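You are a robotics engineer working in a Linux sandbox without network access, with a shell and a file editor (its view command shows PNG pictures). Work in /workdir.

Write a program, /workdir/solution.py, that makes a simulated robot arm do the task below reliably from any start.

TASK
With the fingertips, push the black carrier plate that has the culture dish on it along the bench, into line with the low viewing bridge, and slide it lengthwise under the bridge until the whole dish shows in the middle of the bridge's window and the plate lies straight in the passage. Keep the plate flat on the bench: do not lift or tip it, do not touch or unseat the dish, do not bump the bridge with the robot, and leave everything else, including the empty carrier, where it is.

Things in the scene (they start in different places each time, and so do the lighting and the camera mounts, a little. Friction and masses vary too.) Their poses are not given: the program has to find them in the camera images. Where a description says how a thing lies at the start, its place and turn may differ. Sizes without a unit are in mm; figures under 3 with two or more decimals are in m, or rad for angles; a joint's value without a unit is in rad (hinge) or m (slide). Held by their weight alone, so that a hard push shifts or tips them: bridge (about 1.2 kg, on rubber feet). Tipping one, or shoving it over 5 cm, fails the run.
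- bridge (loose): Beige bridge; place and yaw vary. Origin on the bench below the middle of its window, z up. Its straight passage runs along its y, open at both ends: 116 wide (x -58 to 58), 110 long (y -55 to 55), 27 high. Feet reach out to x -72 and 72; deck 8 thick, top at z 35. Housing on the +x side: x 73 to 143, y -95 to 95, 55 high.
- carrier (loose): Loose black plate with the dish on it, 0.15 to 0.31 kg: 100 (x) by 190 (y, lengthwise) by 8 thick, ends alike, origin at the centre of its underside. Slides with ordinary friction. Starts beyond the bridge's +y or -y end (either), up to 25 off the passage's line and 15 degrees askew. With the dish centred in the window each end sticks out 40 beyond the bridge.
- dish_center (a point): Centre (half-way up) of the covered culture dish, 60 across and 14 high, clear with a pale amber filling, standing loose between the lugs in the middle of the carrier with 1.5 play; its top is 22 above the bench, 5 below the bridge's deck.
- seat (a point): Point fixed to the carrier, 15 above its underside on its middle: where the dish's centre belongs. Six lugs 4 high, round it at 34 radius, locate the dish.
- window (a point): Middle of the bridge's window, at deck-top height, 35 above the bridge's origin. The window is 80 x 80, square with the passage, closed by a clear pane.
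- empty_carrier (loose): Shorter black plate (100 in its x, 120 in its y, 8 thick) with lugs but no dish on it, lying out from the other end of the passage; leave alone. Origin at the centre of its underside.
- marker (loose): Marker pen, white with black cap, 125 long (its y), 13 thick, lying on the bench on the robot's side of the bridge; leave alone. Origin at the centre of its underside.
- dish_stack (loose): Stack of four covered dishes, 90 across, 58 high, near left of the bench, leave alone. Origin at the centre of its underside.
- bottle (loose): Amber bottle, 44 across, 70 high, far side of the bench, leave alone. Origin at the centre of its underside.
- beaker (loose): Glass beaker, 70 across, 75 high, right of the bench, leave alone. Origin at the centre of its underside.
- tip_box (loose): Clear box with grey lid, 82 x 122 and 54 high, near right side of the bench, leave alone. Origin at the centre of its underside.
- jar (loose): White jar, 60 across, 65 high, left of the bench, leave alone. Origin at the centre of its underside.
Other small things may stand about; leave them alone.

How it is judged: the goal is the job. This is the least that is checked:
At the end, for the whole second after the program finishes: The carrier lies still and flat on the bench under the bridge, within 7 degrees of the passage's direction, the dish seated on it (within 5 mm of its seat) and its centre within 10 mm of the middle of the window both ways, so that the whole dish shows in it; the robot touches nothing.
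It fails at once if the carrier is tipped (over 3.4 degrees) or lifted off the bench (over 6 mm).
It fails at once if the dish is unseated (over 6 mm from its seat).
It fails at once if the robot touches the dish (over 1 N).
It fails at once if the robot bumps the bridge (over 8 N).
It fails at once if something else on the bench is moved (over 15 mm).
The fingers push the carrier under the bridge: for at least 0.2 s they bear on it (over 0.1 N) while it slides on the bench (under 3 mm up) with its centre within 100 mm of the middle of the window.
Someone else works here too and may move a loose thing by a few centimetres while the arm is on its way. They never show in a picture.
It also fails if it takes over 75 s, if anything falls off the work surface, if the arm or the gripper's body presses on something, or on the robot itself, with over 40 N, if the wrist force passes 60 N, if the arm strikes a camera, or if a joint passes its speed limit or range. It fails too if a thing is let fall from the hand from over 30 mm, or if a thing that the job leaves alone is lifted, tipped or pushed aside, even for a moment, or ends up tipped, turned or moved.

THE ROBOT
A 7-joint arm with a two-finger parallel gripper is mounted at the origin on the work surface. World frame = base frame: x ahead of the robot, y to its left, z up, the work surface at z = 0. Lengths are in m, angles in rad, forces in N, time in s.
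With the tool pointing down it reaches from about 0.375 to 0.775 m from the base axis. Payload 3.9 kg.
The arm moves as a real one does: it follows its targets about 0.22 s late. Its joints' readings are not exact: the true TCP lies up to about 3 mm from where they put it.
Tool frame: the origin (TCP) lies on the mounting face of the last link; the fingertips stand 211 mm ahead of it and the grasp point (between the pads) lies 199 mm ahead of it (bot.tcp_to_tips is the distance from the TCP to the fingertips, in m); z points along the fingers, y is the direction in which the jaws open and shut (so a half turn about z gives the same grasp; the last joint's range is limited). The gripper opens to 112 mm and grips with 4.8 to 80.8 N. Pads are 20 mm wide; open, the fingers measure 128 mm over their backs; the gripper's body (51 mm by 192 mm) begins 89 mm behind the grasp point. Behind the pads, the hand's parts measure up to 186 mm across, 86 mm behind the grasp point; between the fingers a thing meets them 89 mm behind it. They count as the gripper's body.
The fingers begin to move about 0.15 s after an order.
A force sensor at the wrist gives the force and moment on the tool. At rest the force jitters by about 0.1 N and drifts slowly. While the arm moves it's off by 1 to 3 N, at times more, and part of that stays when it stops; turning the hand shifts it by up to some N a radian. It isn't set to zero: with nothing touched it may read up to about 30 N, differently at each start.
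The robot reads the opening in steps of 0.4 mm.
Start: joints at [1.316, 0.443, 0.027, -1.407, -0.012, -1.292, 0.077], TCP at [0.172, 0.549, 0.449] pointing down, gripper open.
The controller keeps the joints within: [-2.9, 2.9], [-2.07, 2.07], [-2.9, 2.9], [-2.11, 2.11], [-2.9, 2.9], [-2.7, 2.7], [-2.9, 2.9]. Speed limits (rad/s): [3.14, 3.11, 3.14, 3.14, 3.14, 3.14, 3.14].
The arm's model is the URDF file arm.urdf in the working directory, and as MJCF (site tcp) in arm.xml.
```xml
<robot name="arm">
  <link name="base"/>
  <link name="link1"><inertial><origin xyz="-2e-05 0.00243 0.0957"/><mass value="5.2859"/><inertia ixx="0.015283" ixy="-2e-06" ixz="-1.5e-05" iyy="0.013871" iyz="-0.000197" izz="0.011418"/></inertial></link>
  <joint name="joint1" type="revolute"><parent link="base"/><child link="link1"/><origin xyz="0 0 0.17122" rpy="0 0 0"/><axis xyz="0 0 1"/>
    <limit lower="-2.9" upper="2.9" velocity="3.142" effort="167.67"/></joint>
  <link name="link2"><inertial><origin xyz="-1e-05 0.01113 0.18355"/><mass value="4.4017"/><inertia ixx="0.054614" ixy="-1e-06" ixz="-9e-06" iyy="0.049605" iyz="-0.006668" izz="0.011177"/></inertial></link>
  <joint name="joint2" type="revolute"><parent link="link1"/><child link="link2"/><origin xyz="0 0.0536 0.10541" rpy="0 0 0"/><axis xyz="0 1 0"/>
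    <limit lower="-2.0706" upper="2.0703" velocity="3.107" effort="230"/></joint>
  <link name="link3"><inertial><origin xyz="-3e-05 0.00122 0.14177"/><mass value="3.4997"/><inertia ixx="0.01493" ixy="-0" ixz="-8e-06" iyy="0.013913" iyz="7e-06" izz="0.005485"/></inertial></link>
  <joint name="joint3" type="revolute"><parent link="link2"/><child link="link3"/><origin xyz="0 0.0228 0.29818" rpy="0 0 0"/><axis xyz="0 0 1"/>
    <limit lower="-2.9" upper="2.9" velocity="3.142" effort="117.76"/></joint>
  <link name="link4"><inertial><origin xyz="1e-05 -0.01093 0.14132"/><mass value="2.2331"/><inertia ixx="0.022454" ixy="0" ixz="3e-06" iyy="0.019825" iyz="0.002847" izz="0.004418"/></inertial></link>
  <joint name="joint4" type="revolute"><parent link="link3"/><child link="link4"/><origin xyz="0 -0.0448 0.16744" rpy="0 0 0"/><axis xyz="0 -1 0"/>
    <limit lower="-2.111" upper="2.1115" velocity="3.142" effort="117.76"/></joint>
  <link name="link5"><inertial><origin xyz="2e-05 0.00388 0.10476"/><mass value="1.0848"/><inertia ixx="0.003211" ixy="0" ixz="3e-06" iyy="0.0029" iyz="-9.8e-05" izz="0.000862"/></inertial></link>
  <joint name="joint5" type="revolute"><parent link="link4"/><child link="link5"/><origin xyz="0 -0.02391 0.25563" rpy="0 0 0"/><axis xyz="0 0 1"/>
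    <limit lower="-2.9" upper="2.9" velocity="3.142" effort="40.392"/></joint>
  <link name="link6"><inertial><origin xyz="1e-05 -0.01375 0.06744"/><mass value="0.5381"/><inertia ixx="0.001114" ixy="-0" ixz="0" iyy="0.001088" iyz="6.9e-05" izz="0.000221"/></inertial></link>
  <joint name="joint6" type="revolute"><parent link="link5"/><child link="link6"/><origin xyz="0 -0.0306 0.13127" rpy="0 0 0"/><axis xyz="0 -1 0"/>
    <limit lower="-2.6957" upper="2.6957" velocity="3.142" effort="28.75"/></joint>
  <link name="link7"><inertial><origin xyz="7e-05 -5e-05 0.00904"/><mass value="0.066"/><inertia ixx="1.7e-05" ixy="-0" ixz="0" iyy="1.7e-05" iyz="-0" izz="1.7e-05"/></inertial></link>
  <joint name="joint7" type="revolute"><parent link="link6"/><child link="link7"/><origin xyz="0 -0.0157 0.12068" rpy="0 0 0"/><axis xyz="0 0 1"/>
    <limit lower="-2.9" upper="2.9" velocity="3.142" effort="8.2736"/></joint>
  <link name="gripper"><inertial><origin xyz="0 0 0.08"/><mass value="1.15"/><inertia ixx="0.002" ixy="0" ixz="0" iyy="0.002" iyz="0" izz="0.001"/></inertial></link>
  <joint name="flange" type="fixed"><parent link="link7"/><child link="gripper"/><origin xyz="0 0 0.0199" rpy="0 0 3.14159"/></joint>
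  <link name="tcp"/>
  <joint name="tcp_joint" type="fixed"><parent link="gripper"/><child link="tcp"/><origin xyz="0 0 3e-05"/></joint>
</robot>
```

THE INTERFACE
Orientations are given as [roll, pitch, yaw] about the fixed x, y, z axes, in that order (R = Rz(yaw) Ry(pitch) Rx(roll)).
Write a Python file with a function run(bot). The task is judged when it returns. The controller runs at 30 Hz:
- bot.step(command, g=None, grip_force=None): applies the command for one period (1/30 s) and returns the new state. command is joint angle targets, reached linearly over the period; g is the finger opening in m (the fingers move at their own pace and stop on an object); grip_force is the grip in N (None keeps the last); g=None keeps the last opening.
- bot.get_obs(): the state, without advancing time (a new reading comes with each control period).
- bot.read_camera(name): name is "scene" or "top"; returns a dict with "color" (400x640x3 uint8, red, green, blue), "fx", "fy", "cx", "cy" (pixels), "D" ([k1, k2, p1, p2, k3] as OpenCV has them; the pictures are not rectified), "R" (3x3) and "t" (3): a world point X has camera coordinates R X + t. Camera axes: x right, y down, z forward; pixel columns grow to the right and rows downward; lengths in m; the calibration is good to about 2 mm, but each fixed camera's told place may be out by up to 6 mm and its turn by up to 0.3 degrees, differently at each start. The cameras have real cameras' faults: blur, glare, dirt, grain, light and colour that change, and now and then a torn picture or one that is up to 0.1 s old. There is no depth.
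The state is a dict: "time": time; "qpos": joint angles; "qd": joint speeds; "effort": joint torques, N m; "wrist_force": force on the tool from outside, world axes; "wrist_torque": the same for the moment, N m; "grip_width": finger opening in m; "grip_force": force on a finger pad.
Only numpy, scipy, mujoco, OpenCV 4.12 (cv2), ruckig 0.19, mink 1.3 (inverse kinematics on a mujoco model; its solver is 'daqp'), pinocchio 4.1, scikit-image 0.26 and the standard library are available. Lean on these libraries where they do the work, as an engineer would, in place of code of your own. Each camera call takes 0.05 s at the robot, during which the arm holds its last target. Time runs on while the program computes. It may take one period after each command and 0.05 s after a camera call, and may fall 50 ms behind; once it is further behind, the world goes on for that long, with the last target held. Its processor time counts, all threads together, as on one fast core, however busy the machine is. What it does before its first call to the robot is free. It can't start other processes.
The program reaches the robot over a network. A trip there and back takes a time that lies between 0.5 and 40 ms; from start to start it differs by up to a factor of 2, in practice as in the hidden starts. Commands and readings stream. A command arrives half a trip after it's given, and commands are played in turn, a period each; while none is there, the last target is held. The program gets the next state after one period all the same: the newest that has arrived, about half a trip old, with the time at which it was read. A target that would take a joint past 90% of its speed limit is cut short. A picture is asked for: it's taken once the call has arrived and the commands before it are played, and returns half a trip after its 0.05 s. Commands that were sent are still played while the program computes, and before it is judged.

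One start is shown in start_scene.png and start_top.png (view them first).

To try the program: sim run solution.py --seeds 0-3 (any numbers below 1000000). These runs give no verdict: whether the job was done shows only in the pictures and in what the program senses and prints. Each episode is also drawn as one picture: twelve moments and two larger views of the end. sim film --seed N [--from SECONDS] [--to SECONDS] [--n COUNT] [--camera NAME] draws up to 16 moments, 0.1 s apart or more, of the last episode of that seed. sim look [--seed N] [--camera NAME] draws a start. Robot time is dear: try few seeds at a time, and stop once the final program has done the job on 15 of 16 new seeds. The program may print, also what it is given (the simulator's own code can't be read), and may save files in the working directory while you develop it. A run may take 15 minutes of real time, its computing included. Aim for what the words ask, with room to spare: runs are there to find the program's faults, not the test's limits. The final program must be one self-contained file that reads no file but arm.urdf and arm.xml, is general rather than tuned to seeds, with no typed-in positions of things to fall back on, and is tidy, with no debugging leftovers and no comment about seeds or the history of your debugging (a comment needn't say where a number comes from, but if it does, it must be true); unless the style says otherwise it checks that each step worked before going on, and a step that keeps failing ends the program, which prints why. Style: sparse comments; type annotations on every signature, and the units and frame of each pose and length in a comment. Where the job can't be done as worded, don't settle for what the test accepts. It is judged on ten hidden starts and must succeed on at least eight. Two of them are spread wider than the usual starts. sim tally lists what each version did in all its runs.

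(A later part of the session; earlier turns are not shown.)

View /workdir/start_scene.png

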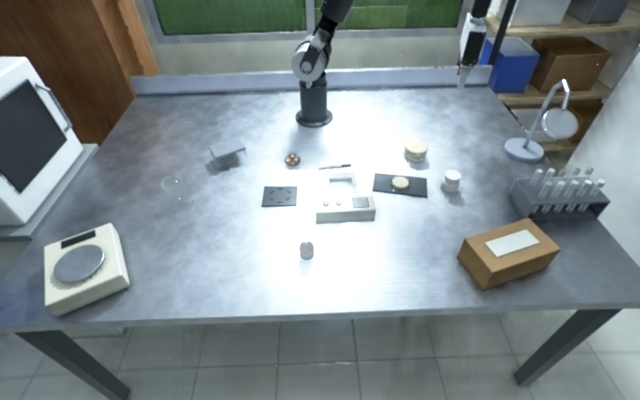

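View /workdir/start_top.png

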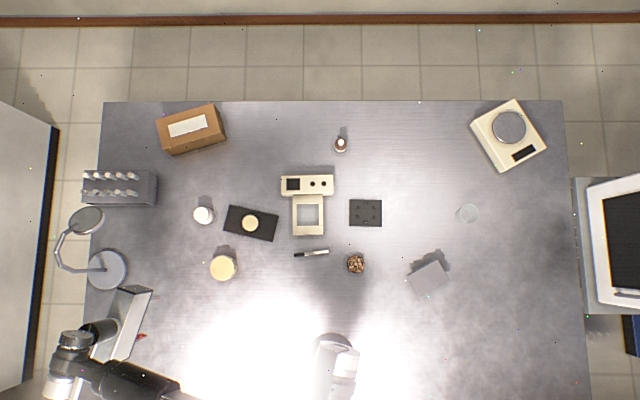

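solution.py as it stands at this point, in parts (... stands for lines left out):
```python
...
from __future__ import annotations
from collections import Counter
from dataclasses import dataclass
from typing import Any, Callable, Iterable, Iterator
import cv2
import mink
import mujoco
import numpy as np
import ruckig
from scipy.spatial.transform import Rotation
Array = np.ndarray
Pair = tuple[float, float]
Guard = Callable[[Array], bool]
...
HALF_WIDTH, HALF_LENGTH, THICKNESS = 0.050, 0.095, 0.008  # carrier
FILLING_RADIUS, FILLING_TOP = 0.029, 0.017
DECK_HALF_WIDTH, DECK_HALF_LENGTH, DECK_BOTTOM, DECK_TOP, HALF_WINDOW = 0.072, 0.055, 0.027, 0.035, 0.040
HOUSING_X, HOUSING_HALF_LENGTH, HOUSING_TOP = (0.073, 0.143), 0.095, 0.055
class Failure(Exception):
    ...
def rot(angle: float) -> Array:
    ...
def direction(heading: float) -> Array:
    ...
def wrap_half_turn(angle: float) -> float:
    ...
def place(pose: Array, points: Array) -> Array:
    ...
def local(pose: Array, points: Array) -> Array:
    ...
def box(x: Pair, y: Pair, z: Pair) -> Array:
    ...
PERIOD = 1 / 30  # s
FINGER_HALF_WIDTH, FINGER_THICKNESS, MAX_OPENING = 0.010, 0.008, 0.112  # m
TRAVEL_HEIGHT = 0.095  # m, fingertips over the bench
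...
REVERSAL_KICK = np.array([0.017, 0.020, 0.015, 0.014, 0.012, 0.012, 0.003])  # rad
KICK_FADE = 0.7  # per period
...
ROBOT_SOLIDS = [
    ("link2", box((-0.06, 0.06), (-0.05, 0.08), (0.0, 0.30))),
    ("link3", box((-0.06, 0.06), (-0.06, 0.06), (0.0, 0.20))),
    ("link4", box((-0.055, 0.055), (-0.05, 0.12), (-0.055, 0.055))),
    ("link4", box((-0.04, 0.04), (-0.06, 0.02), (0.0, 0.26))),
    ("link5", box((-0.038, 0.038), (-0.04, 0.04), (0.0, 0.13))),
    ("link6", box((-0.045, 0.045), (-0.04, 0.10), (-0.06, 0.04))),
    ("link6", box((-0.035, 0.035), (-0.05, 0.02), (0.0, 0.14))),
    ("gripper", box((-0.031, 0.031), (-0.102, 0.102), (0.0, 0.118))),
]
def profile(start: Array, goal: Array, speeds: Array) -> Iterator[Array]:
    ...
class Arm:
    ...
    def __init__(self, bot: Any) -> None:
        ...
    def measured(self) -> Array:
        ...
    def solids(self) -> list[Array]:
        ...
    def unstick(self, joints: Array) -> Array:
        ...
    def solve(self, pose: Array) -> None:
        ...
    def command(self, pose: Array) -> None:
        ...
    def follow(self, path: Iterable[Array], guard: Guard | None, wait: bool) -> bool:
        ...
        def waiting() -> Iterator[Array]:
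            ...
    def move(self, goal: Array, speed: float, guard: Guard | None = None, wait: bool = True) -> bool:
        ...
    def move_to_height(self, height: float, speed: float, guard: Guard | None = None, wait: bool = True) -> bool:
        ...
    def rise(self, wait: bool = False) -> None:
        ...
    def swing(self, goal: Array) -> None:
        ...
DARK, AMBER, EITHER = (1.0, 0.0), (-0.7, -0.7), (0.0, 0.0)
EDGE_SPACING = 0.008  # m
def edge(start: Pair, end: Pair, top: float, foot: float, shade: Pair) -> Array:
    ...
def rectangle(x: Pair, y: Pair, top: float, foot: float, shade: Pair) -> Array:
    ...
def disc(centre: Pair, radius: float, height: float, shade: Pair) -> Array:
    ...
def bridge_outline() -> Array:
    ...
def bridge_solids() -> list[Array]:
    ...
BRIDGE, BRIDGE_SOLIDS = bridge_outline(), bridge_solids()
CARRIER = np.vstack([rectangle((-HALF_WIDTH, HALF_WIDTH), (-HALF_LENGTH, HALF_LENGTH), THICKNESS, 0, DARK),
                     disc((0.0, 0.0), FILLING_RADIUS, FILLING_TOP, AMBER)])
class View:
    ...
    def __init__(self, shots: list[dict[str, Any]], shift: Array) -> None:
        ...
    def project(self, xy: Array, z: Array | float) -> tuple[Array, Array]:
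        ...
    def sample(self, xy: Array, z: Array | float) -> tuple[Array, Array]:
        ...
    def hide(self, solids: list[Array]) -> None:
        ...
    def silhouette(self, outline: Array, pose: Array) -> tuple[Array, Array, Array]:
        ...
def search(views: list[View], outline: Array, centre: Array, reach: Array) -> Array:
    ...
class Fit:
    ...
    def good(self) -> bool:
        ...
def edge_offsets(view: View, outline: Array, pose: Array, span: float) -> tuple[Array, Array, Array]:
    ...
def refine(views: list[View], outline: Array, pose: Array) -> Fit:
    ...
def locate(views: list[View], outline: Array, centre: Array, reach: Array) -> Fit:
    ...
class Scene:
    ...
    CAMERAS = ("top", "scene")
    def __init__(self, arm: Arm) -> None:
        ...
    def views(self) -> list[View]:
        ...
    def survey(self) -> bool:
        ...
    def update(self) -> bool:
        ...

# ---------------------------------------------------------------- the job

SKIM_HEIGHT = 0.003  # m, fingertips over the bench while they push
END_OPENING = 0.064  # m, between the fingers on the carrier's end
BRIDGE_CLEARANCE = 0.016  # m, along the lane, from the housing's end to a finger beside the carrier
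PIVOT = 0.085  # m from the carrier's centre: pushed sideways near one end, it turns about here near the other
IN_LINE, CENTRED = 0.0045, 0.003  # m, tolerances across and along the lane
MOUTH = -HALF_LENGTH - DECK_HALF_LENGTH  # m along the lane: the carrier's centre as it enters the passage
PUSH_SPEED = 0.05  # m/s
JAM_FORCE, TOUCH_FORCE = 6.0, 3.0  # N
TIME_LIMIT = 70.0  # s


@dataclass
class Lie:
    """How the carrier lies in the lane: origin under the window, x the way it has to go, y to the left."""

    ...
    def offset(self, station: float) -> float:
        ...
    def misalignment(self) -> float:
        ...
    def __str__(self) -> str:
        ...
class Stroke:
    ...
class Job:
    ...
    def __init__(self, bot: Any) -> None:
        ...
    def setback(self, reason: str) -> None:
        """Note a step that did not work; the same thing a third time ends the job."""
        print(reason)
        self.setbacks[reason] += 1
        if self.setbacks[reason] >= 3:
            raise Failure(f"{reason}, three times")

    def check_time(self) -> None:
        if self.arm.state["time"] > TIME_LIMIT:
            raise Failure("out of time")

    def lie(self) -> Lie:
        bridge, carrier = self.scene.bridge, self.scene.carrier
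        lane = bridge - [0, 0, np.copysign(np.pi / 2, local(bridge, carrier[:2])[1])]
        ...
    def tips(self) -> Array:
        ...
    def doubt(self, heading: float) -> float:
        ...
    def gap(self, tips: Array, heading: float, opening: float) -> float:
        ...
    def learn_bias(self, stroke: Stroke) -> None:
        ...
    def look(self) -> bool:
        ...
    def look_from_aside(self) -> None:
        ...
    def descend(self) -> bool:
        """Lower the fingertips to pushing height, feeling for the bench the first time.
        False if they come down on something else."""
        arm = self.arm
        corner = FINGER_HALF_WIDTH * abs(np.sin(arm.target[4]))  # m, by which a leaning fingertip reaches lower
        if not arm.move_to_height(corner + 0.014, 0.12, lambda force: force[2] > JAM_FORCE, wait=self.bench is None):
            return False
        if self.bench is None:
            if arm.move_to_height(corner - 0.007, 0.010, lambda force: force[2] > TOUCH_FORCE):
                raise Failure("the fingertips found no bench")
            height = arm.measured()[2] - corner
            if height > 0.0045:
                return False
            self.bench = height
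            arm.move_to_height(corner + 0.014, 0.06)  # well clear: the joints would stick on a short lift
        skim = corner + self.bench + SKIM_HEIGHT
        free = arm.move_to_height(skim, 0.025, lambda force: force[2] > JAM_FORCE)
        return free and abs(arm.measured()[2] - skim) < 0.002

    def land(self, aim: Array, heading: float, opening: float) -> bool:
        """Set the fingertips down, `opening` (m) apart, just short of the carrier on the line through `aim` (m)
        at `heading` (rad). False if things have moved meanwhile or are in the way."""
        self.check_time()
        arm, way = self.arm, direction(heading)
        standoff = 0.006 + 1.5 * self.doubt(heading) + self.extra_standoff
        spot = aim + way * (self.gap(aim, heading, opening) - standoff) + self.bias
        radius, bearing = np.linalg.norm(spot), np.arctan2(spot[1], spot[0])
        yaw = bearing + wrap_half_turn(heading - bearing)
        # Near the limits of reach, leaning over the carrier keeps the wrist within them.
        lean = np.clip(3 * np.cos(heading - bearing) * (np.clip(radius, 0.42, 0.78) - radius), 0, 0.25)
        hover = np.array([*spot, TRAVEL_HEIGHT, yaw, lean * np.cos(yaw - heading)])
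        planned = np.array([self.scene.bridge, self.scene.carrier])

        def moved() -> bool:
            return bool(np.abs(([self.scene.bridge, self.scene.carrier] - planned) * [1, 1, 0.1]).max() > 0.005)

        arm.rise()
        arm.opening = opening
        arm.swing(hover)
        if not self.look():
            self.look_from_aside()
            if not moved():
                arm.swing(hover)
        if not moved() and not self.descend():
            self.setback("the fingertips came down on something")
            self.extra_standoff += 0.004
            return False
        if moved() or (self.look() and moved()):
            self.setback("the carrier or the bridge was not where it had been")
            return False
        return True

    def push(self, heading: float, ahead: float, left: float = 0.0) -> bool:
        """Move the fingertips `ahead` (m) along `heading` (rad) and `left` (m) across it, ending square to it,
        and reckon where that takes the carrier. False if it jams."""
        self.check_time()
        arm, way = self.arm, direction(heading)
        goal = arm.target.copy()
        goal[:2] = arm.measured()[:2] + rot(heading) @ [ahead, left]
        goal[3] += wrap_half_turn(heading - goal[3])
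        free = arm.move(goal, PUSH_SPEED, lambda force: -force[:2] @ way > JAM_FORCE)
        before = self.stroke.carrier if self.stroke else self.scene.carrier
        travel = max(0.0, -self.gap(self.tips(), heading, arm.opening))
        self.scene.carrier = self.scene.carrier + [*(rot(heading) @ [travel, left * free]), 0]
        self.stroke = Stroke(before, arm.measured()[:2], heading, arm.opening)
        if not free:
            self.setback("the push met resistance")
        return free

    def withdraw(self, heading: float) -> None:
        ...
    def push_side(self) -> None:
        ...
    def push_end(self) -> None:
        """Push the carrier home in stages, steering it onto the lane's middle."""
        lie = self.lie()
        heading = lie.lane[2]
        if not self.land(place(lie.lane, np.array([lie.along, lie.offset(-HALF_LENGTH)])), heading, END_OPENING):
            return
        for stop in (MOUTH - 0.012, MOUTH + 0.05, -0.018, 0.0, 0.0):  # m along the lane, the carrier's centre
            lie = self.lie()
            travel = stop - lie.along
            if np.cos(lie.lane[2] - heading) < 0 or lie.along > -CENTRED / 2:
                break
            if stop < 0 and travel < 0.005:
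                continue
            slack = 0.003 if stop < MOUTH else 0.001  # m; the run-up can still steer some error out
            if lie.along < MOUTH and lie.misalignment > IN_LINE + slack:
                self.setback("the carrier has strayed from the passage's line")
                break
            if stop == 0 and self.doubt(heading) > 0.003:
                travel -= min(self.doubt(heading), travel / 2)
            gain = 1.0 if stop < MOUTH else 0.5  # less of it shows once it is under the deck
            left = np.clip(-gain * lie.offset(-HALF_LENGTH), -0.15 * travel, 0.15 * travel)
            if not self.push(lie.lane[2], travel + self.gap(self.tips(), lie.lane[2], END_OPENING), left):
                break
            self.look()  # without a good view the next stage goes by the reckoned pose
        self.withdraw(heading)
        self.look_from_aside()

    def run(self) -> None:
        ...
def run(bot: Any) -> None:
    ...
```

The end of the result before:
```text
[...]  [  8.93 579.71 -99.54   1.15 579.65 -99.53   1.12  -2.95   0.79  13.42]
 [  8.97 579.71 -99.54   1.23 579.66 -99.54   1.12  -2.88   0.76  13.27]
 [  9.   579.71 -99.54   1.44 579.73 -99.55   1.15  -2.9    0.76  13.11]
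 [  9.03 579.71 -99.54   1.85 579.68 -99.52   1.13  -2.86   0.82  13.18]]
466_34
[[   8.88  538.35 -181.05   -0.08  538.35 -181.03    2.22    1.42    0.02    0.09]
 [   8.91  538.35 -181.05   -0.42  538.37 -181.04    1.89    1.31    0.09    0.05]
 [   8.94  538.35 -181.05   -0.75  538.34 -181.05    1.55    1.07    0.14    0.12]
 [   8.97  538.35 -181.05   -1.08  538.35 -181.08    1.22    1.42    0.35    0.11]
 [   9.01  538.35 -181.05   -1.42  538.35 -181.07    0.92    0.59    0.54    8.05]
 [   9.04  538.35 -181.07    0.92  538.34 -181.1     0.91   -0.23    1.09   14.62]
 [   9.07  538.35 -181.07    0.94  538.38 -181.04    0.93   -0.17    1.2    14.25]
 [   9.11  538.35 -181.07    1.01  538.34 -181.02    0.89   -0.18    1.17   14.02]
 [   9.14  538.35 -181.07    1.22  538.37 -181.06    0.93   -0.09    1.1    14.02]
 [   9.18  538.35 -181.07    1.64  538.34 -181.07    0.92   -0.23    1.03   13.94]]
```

```bash
cd /workdir; python3 - <<'E'
s=open('solution.py').read()
def rep(a,b):
    global s
    assert s.count(a)==1,a
    s=s.replace(a,b)
rep("corner - 0.007, 0.010,","corner - 0.007, 0.007,")
rep("TIME_LIMIT = 70.0  # s","TIME_LIMIT = 75.0  # s")
rep('''    def check_time(self) -> None:
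        if self.arm.state["time"] > TIME_LIMIT:''','''    def check_time(self, needed: float) -> None:
        """End the job unless `needed` (s) remain."""
        if self.arm.state["time"] + needed > TIME_LIMIT:''')
rep('''        self.check_time()
        arm, way = self.arm, direction(heading)
        standoff''','''        self.check_time(16.0)
        arm, way = self.arm, direction(heading)
        standoff''')
rep("self.check_time()","self.check_time(7.0)")
rep("IN_LINE, CENTRED = 0.0045, 0.003","IN_LINE, CENTRED = 0.0045, 0.004")
rep("lie.along > -CENTRED / 2","lie.along > -0.0015")
open('solution.py','w').write(s)
E
cat solution.py hooks.py > dbg.py; (sim run dbg.py --seeds 8-9;sim run dbg.py --seeds 11-11; sim run dbg.py --seeds 118-119) | cut -c1-150
```

```text
seed 8: ran (35.21 s, 2.73 s of it while the program computed)
  peaks (forces smoothed over 0.04 s; joint_speed as a share of its limit): {'wrist_N': 7.74, 'joint_speed': 0.38}
  printed:
        [2.4] look True z=238.2 m0.99 s77 m1.00 s47 199.6 mm to go, +19.9 mm aside, -3.9 deg askew B [542.5 -26.7   5. ] bias [0. 0.]
    2.4 s: 199.6 mm to go, +19.9 mm aside, -3.9 deg askew
        [5.2] look True z=95.0 m1.00 s82 m0.98 s27 199.9 mm to go, +19.7 mm aside, -3.9 deg askew B [542.4 -26.6   5. ] bias [0. 0.]
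        [11.4] look True z=4.4 m1.00 s81 m1.00 s13 200.1 mm to go, +19.7 mm aside, -3.7 deg askew B [542.4 -26.5   4.9] bias [0. 0.]
       push 28.5 ok=True z 2.4..3.3 Fxy 1.0 Fz -0.9..0.4 err [0.9 0.1] yaw -0.1
        [13.2] look True z=4.4 m0.99 s81 m1.00 s14 195.8 mm to go, +8.4 mm aside, +0.6 deg askew B [542.4 -26.6   5. ] bias [0. 0.]
       push 7.7 ok=True z 2.8..3.1 Fxy 1.0 Fz -2.1..0.1 err [ 0.4 -0.3] yaw -0.0
        [14.6] look True z=4.4 m0.99 s81 m1.00 s15 195.5 mm to go, +0.6 mm aside, +0.6 deg askew B [542.4 -26.6   5. ] bias [-3.6 -0.3]
    15.9 s: 195.5 mm to go, +0.6 mm aside, +0.6 deg askew
        [18.7] look True z=95.1 m0.98 s79 m1.00 s46 195.1 mm to go, +0.5 mm aside, +0.3 deg askew B [542.5 -26.7   5. ] bias [-4.  -0.4]
        [21.4] look True z=4.3 m0.99 s79 m1.00 s33 195.3 mm to go, +0.7 mm aside, +0.2 deg askew B [542.5 -26.8   5.1] bias [-4.  -0.4]
       push 46.3 ok=True z 2.5..3.1 Fxy 1.2 Fz -1.4..0.2 err [0.1 0.7] yaw -0.0
        [23.6] look True z=4.4 m0.99 s78 m0.97 s19 158.6 mm to go, +0.6 mm aside, +0.6 deg askew B [542.4 -26.6   5. ] bias [-4.  -0.4]
       push 58.1 ok=True z 2.8..3.1 Fxy 1.2 Fz -2.2..0.8 err [-0.   0.5] yaw -0.0
        [25.9] look True z=4.3 m1.00 s79 m1.00 s16 100.2 mm to go, +0.4 mm aside, +0.4 deg askew B [542.4 -26.4   4.9] bias [-4.3  3. ]
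       push 81.7 ok=True z 3.0..3.0 Fxy 0.9 Fz -0.1..0.7 err [-0.1  0.6] yaw -0.0
        [28.8] look True z=4.3 m0.98 s79 m1.00 s11 19.3 mm to go, +0.2 mm aside, -0.2 deg askew B [542.4 -26.2   4.9] bias [-4.4  3.3]
       push 18.5 ok=True z 3.0..3.0 Fxy 0.7 Fz -0.8..0.3 err [-0.   0.5] yaw -0.0
        [30.4] look True z=4.3 m1.00 s80 m1.00 s16 0.6 mm to go, -0.7 mm aside, -0.1 deg askew B [542.3 -26.3   4.9] bias [-4.3  2.7]
        [33.8] look True z=180.0 m1.00 s82 m1.00 s25 0.2 mm to go, -0.7 mm aside, +0.1 deg askew B [542.4 -26.3   4.9] bias [-4.3  2.8]
    33.8 s: 0.2 mm to go, -0.7 mm aside, +0.1 deg askew
    done: the dish is in the middle of the window
    bench 0.001323350881796942 shifts [9.1 0.7]
    data/run_542_-27.pkl
seed 9: ran (42.97 s, 3.08 s of it while the program computed)
  peaks (forces smoothed over 0.04 s; joint_speed as a share of its limit): {'wrist_N': 8.16, 'joint_speed': 0.39}
  printed:
        [2.4] look True z=238.1 m1.00 s87 m1.00 s50 212.4 mm to go, +11.7 mm aside, +11.8 deg askew B [541.8 -84.4   4.7] bias [0. 0.]
    2.4 s: 212.4 mm to go, +11.7 mm aside, +11.8 deg askew
        [5.2] look True z=94.7 m0.98 s87 m1.00 s29 211.9 mm to go, +11.2 mm aside, +11.8 deg askew B [542.  -84.4   4.7] bias [0. 0.]
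        [11.4] look True z=4.2 m1.00 s87 m1.00 s13 211.9 mm to go, +10.6 mm aside, +12.1 deg askew B [542.  -84.3   4.7] bias [0. 0.]
       push 28.1 ok=True z 2.3..3.0 Fxy 1.1 Fz -0.7..0.9 err [ 0.4 -0.8] yaw 0.1
        [13.3] look True z=4.2 m0.99 s87 m1.00 s15 220.6 mm to go, -5.6 mm aside, +3.7 deg askew B [542.  -84.3   4.8] bias [0. 0.]
       push 10.0 ok=True z 2.9..3.3 Fxy 1.6 Fz -0.2..0.8 err [ 0.3 -0.7] yaw -0.1
        [14.9] look True z=4.1 m1.00 s86 m1.00 s13 222.8 mm to go, -12.0 mm aside, +0.7 deg askew B [542.  -84.4   4.8] bias [-1.7 -0.1]
    16.2 s: 222.8 mm to go, -12.0 mm aside, +0.7 deg askew
        [18.0] look True z=95.0 m0.99 s87 m0.97 s25 223.0 mm to go, -11.5 mm aside, +0.6 deg askew B [541.9 -84.4   4.7] bias [-1.5 -0.1]
        [20.7] look True z=4.2 m1.00 s90 m1.00 s28 223.3 mm to go, -12.7 mm aside, +0.0 deg askew B [542.1 -84.4   4.7] bias [-1.5 -0.1]
       push 20.7 ok=True z 2.8..3.2 Fxy 1.7 Fz -0.6..1.2 err [-0.8 -0. ] yaw 0.0
        [22.3] look True z=4.2 m1.00 s89 m0.93 s21 223.7 mm to go, -0.4 mm aside, -0.0 deg askew B [542.  -84.4   4.6] bias [-1.5 -0.1]
    23.6 s: 223.7 mm to go, -0.4 mm aside, -0.0 deg askew
        [26.0] look True z=95.0 m0.99 s89 m0.94 s45 223.9 mm to go, +1.2 mm aside, +0.3 deg askew B [542.  -84.4   4.8] bias [-1.6 -0.1]
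        [28.7] look True z=4.2 m1.00 s90 m0.93 s32 223.9 mm to go, +0.9 mm aside, +0.6 deg askew B [542.  -84.3   4.7] bias [-1.6 -0.1]
       push 73.8 ok=True z 2.5..3.0 Fxy 1.4 Fz -1.4..0.4 err [-0.   0.7] yaw -0.0
        [31.4] look True z=4.2 m1.00 s88 m0.95 s29 164.0 mm to go, +1.1 mm aside, +0.5 deg askew B [542.  -84.3   4.9] bias [-1.6 -0.1]
       push 63.3 ok=True z 2.8..3.1 Fxy 1.1 Fz -1.2..1.2 err [-0.1  0.4] yaw -0.1
        [33.8] look True z=4.2 m0.99 s83 m0.92 s15 101.0 mm to go, +0.7 mm aside, +0.6 deg askew B [542.  -84.3   4.8] bias [-1.5 -1.4]
       push 82.3 ok=True z 2.8..3.1 Fxy 0.8 Fz -1.1..1.0 err [-0.1  0. ] yaw -0.0
        [36.8] look True z=4.2 m0.99 s84 m1.00 s15 19.5 mm to go, +0.5 mm aside, +0.5 deg askew B [541.9 -84.5   4.7] bias [-1.4 -1.8]
       push 19.0 ok=True z 3.0..3.5 Fxy 1.2 Fz -1.3..0.9 err [0.2 0.7] yaw 0.0
        [38.4] look True z=4.2 m1.00 s74 m0.90 s7 1.3 mm to go, -0.4 mm aside, +0.9 deg askew B [541.8 -84.5   4.8] bias [-1.4 -2.4]
        [41.5] look True z=180.0 m0.95 s81 m0.94 s26 0.6 mm to go, +0.9 mm aside, +0.5 deg askew B [541.9 -84.5   4.7] bias [-1.3 -3. ]
    41.5 s: 0.6 mm to go, +0.9 mm aside, +0.5 deg askew
    done: the dish is in the middle of the window
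    bench 0.001204280542956404 shifts [-8.7  1.2]
    data/run_542_-84.pkl
seed 8 drawn, picture: /workdir/pics/film_28_8.png
seed 9 drawn, picture: /workdir/pics/film_28_9.png
2 run
seed 11: ran (34.68 s, 2.72 s of it while the program computed)
  peaks (forces smoothed over 0.04 s; joint_speed as a share of its limit): {'wrist_N': 10.64, 'joint_speed': 0.41}
  printed:
        [2.3] look True z=238.1 m0.80 s36 m0.97 s46 212.4 mm to go, -18.3 mm aside, -10.7 deg askew B [580.1 -40.2  -8.2] bias [0. 0.]
    2.3 s: 212.4 mm to go, -18.3 mm aside, -10.7 deg askew
        [5.1] look True z=95.1 m0.99 s83 m1.00 s30 212.7 mm to go, -17.6 mm aside, -10.5 deg askew B [580.1 -40.5  -8.1] bias [0. 0.]
        [11.2] look True z=4.2 m0.95 s78 m1.00 s32 212.7 mm to go, -18.1 mm aside, -10.3 deg askew B [580.1 -40.6  -8.2] bias [0. 0.]
       push 27.9 ok=True z 2.5..3.2 Fxy 1.1 Fz -0.4..1.1 err [-0.4  0.5] yaw -0.0
        [13.2] look True z=4.2 m0.96 s81 m0.97 s25 219.9 mm to go, -5.7 mm aside, -3.6 deg askew B [580.  -40.6  -8.1] bias [0. 0.]
       push 9.4 ok=True z 2.8..3.1 Fxy 1.3 Fz -0.2..0.4 err [-0.5  0.2] yaw 0.1
        [14.5] look True z=4.2 m0.98 s82 m0.97 s26 222.8 mm to go, -0.9 mm aside, -0.1 deg askew B [580.2 -40.6  -8.1] bias [ 5.6 -0.8]
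    15.8 s: 222.8 mm to go, -0.9 mm aside, -0.1 deg askew
        [18.3] look True z=95.0 m0.86 s71 m0.99 s47 223.3 mm to go, +0.2 mm aside, -0.2 deg askew B [580.  -40.8  -8. ] bias [ 5.8 -0.8]
        [20.9] look True z=4.2 m0.96 s77 m1.00 s45 223.3 mm to go, +0.1 mm aside, -0.2 deg askew B [580.1 -40.7  -8. ] bias [ 5.8 -0.8]
       push 73.3 ok=True z 2.3..3.1 Fxy 1.5 Fz -0.9..0.6 err [0.2 0.7] yaw -0.0
        [23.5] look True z=4.3 m0.96 s80 m0.96 s19 157.9 mm to go, +1.5 mm aside, +0.8 deg askew B [580.  -40.7  -8. ] bias [ 5.8 -0.8]
       push 57.4 ok=True z 2.9..3.1 Fxy 1.0 Fz -1.2..0.3 err [0.2 0.4] yaw -0.0
        [25.8] look True z=4.3 m0.92 s92 m0.93 s18 100.7 mm to go, +1.9 mm aside, +0.8 deg askew B [580.  -40.7  -8. ] bias [6.4 3.3]
       push 82.2 ok=True z 2.7..3.1 Fxy 1.1 Fz -1.9..0.1 err [0.1 0.5] yaw -0.0
        [28.6] look True z=4.2 m0.95 s84 m0.88 s13 18.0 mm to go, +1.7 mm aside, +0.3 deg askew B [579.8 -40.8  -8. ] bias [6.4 3.1]
       push 17.8 ok=True z 3.0..3.1 Fxy 0.8 Fz -0.5..0.4 err [0.1 0.3] yaw -0.0
        [30.2] look True z=4.2 m0.98 s85 m1.00 s17 1.4 mm to go, +1.6 mm aside, +0.5 deg askew B [580.  -40.8  -8. ] bias [6.5 3.7]
        [33.2] look True z=179.9 m0.85 s71 m0.86 s22 0.9 mm to go, +1.5 mm aside, +0.5 deg askew B [580.  -40.8  -7.9] bias [6.4 3. ]
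    33.2 s: 0.9 mm to go, +1.5 mm aside, +0.5 deg askew
    done: the dish is in the middle of the window
    bench 0.0011996393817829132 shifts [ 3.8 -3.6]
    data/run_580_-40.pkl
seed 11 drawn, picture: /workdir/pics/film_29_11.png
1 run
seed 118: ran (43.29 s, 3.09 s of it while the program computed)
  peaks (forces smoothed over 0.04 s; joint_speed as a share of its limit): {'wrist_N': 15.79, 'joint_speed': 0.37}
  printed:
        [2.2] look True z=238.1 m0.98 s60 m1.00 s48 197.7 mm to go, +3.0 mm aside, +12.2 deg askew B [467.6 -30.8  -5.1] bias [0. 0.]
    2.2 s: 197.7 mm to go, +3.0 mm aside, +12.2 deg askew
        [5.9] look True z=95.0 m0.99 s55 m0.98 s31 197.4 mm to go, +3.1 mm aside, +12.3 deg askew B [467.4 -30.8  -5.1] bias [0. 0.]
        [12.0] look True z=3.6 m0.99 s58 m0.97 s28 197.5 mm to go, +3.1 mm aside, +12.5 deg askew B [467.4 -30.9  -5.1] bias [0. 0.]
       push 27.7 ok=True z 2.4..3.9 Fxy 0.8 Fz -0.6..1.1 err [ 0.2 -0.7] yaw -0.1
        [14.3] look True z=4.0 m0.99 s55 m0.89 s24 205.8 mm to go, -13.0 mm aside, +4.7 deg askew B [467.2 -30.9  -5.1] bias [0. 0.]
       push 12.9 ok=True z 0.6..3.1 Fxy 0.8 Fz -0.9..0.6 err [-0.3 -0.1] yaw -0.0
        [15.8] look True z=3.6 m0.99 s55 m0.95 s22 207.8 mm to go, -20.1 mm aside, +0.6 deg askew B [467.3 -30.9  -5.1] bias [ 4.6 -0.4]
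    17.1 s: 207.8 mm to go, -20.1 mm aside, +0.6 deg askew
        [18.9] look True z=95.1 m0.99 s56 m0.93 s23 208.0 mm to go, -20.4 mm aside, +0.3 deg askew B [467.4 -30.9  -5. ] bias [ 4.8 -0.4]
        [21.5] look True z=3.7 m0.91 s37 m1.00 s12 208.1 mm to go, -19.0 mm aside, +0.4 deg askew B [467.2 -31.1  -4.8] bias [ 4.8 -0.4]
       push 26.9 ok=True z 2.4..3.2 Fxy 0.9 Fz -0.8..0.6 err [ 0.8 -0.3] yaw 0.0
        [23.1] look True z=3.6 m0.94 s46 m1.00 s12 208.6 mm to go, -0.6 mm aside, +0.7 deg askew B [467.4 -30.8  -5. ] bias [ 4.8 -0.4]
    24.4 s: 208.6 mm to go, -0.6 mm aside, +0.7 deg askew
        [27.1] look True z=95.0 m0.99 s57 m0.99 s40 208.2 mm to go, -1.5 mm aside, +0.2 deg askew B [467.3 -30.7  -4.9] bias [ 4.7 -0.4]
        [29.7] look True z=3.7 m1.00 s57 m0.93 s26 208.5 mm to go, -1.4 mm aside, +0.3 deg askew B [467.3 -30.9  -5. ] bias [ 4.7 -0.4]
       push 59.4 ok=True z 2.5..3.1 Fxy 1.0 Fz -1.1..0.2 err [ 0.1 -0.6] yaw -0.0
        [32.0] look True z=3.7 m0.98 s54 m0.93 s15 161.9 mm to go, -0.5 mm aside, +0.3 deg askew B [467.2 -30.9  -5.1] bias [ 4.7 -0.4]
       push 61.3 ok=True z 2.9..3.1 Fxy 0.9 Fz -1.3..0.5 err [ 0.1 -0.4] yaw 0.0
        [34.4] look True z=3.6 m0.99 s55 m0.98 s10 101.4 mm to go, +0.2 mm aside, +0.4 deg askew B [467.3 -30.8  -5.1] bias [ 4.6 -1.1]
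       push 82.7 ok=True z 2.9..3.1 Fxy 0.8 Fz -1.1..0.8 err [-0.  -0.8] yaw 0.0
        [37.1] look True z=3.7 m0.99 s43 m0.83 s7 18.8 mm to go, +2.3 mm aside, +2.4 deg askew B [467.1 -31.2  -4.9] bias [ 4.6 -0.5]
       push 17.3 ok=True z 3.0..3.1 Fxy 0.6 Fz -0.3..0.7 err [-0.1 -0.7] yaw -0.0
        [38.6] look True z=3.7 m0.99 s40 m1.00 s9 0.7 mm to go, +1.8 mm aside, -0.2 deg askew B [467.2 -31.1  -4.9] bias [4.8 0.8]
        [41.8] look True z=180.0 m0.99 s59 m1.00 s26 0.9 mm to go, +1.0 mm aside, +0.4 deg askew B [467.2 -31.2  -4.9] bias [ 4.7 -0.3]
    41.8 s: 0.9 mm to go, +1.0 mm aside, +0.4 deg askew
    done: the dish is in the middle of the window
    bench 0.0006407408886913157 shifts [ 1.2 -3.6]
    data/run_468_-31.pkl
seed 119: ran (41.51 s, 3.02 s of it while the program computed)
  peaks (forces smoothed over 0.04 s; joint_speed as a share of its limit): {'wrist_N': 5.39, 'joint_speed': 0.41}
  printed:
        [2.2] look True z=238.2 m0.92 s82 m1.00 s62 190.8 mm to go, +13.3 mm aside, -13.8 deg askew B [648.9 -85.4  -6.1] bias [0. 0.]
    2.2 s: 190.8 mm to go, +13.3 mm aside, -13.8 deg askew
        [5.3] look True z=95.0 m0.90 s79 m1.00 s37 190.9 mm to go, +13.3 mm aside, -13.9 deg askew B [648.9 -85.4  -6.1] bias [0. 0.]
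        [11.4] look True z=4.7 m0.91 s78 m1.00 s14 190.8 mm to go, +13.4 mm aside, -13.8 deg askew B [648.9 -85.4  -6. ] bias [0. 0.]
       push 29.8 ok=True z 2.0..3.0 Fxy 1.2 Fz -0.9..0.7 err [ 0.1 -0.8] yaw -0.2
        [13.4] look True z=4.7 m0.90 s79 m1.00 s16 177.6 mm to go, -10.8 mm aside, -1.5 deg askew B [648.9 -85.4  -6.1] bias [0. 0.]
       push 4.5 ok=True z 3.0..3.1 Fxy 0.9 Fz -0.2..1.0 err [0.4 0.3] yaw 0.0
        [14.6] look True z=4.6 m0.91 s80 m1.00 s14 176.3 mm to go, -13.0 mm aside, +0.3 deg askew B [648.9 -85.4  -6.1] bias [ 5.7 -0.6]
    15.9 s: 176.3 mm to go, -13.0 mm aside, +0.3 deg askew
        [17.7] look True z=94.9 m0.91 s82 m0.99 s33 176.5 mm to go, -13.4 mm aside, +0.3 deg askew B [648.9 -85.5  -6.1] bias [ 5.7 -0.6]
        [20.3] look True z=4.6 m0.92 s82 m0.96 s32 176.6 mm to go, -13.5 mm aside, +0.4 deg askew B [648.9 -85.5  -6. ] bias [ 5.7 -0.6]
       push 20.9 ok=True z 2.7..3.2 Fxy 1.5 Fz -0.3..0.7 err [-0.9  0.1] yaw -0.0
        [21.8] look True z=4.7 m0.92 s81 m0.99 s31 177.0 mm to go, +0.2 mm aside, +0.5 deg askew B [648.9 -85.5  -6.1] bias [ 5.7 -0.6]
    23.1 s: 177.0 mm to go, +0.2 mm aside, +0.5 deg askew
        [25.6] look True z=95.0 m0.91 s82 m1.00 s62 176.8 mm to go, +0.5 mm aside, +0.5 deg askew B [648.9 -85.5  -6.1] bias [ 5.4 -0.6]
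        [28.2] look True z=4.7 m0.91 s82 m1.00 s41 176.7 mm to go, +0.5 mm aside, +0.6 deg askew B [648.9 -85.5  -6.1] bias [ 5.4 -0.6]
       push 27.5 ok=True z 2.2..3.1 Fxy 1.0 Fz -1.1..0.5 err [0.2 0.6] yaw -0.0
        [29.9] look True z=4.7 m0.93 s81 m0.95 s26 163.3 mm to go, +1.0 mm aside, +0.5 deg askew B [648.9 -85.5  -6.1] bias [ 5.4 -0.6]
       push 62.6 ok=True z 2.6..3.1 Fxy 0.9 Fz -1.6..0.3 err [0.1 0.6] yaw -0.0
        [32.3] look True z=4.6 m0.91 s80 m1.00 s18 100.5 mm to go, +0.8 mm aside, +0.4 deg askew B [648.8 -85.4  -6.1] bias [ 5.3 -1.2]
       push 81.9 ok=True z 3.0..3.1 Fxy 1.0 Fz -0.9..0.8 err [0.  0.5] yaw -0.0
        [35.1] look True z=4.7 m0.90 s85 m1.00 s18 19.5 mm to go, +0.4 mm aside, +0.2 deg askew B [648.8 -85.6  -6. ] bias [ 5.3 -1. ]
       push 18.8 ok=True z 2.8..3.0 Fxy 0.8 Fz -0.9..0.1 err [0.1 0.8] yaw 0.1
        [36.9] look True z=4.7 m0.94 s77 m0.93 s12 0.6 mm to go, +1.2 mm aside, +0.7 deg askew B [648.8 -85.6  -6. ] bias [ 5.3 -1.5]
        [40.1] look True z=180.0 m0.92 s88 m0.97 s33 0.3 mm to go, +1.2 mm aside, +0.6 deg askew B [648.8 -85.7  -6. ] bias [ 5.3 -1.6]
    40.1 s: 0.3 mm to go, +1.2 mm aside, +0.6 deg askew
    done: the dish is in the middle of the window
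    bench 0.0016335611684953344 shifts [ -5.1 -11. ]
    data/run_649_-85.pkl
seed 118 drawn, picture: /workdir/pics/film_31_118.png
seed 119 drawn, picture: /workdir/pics/film_31_119.png
2 run
```

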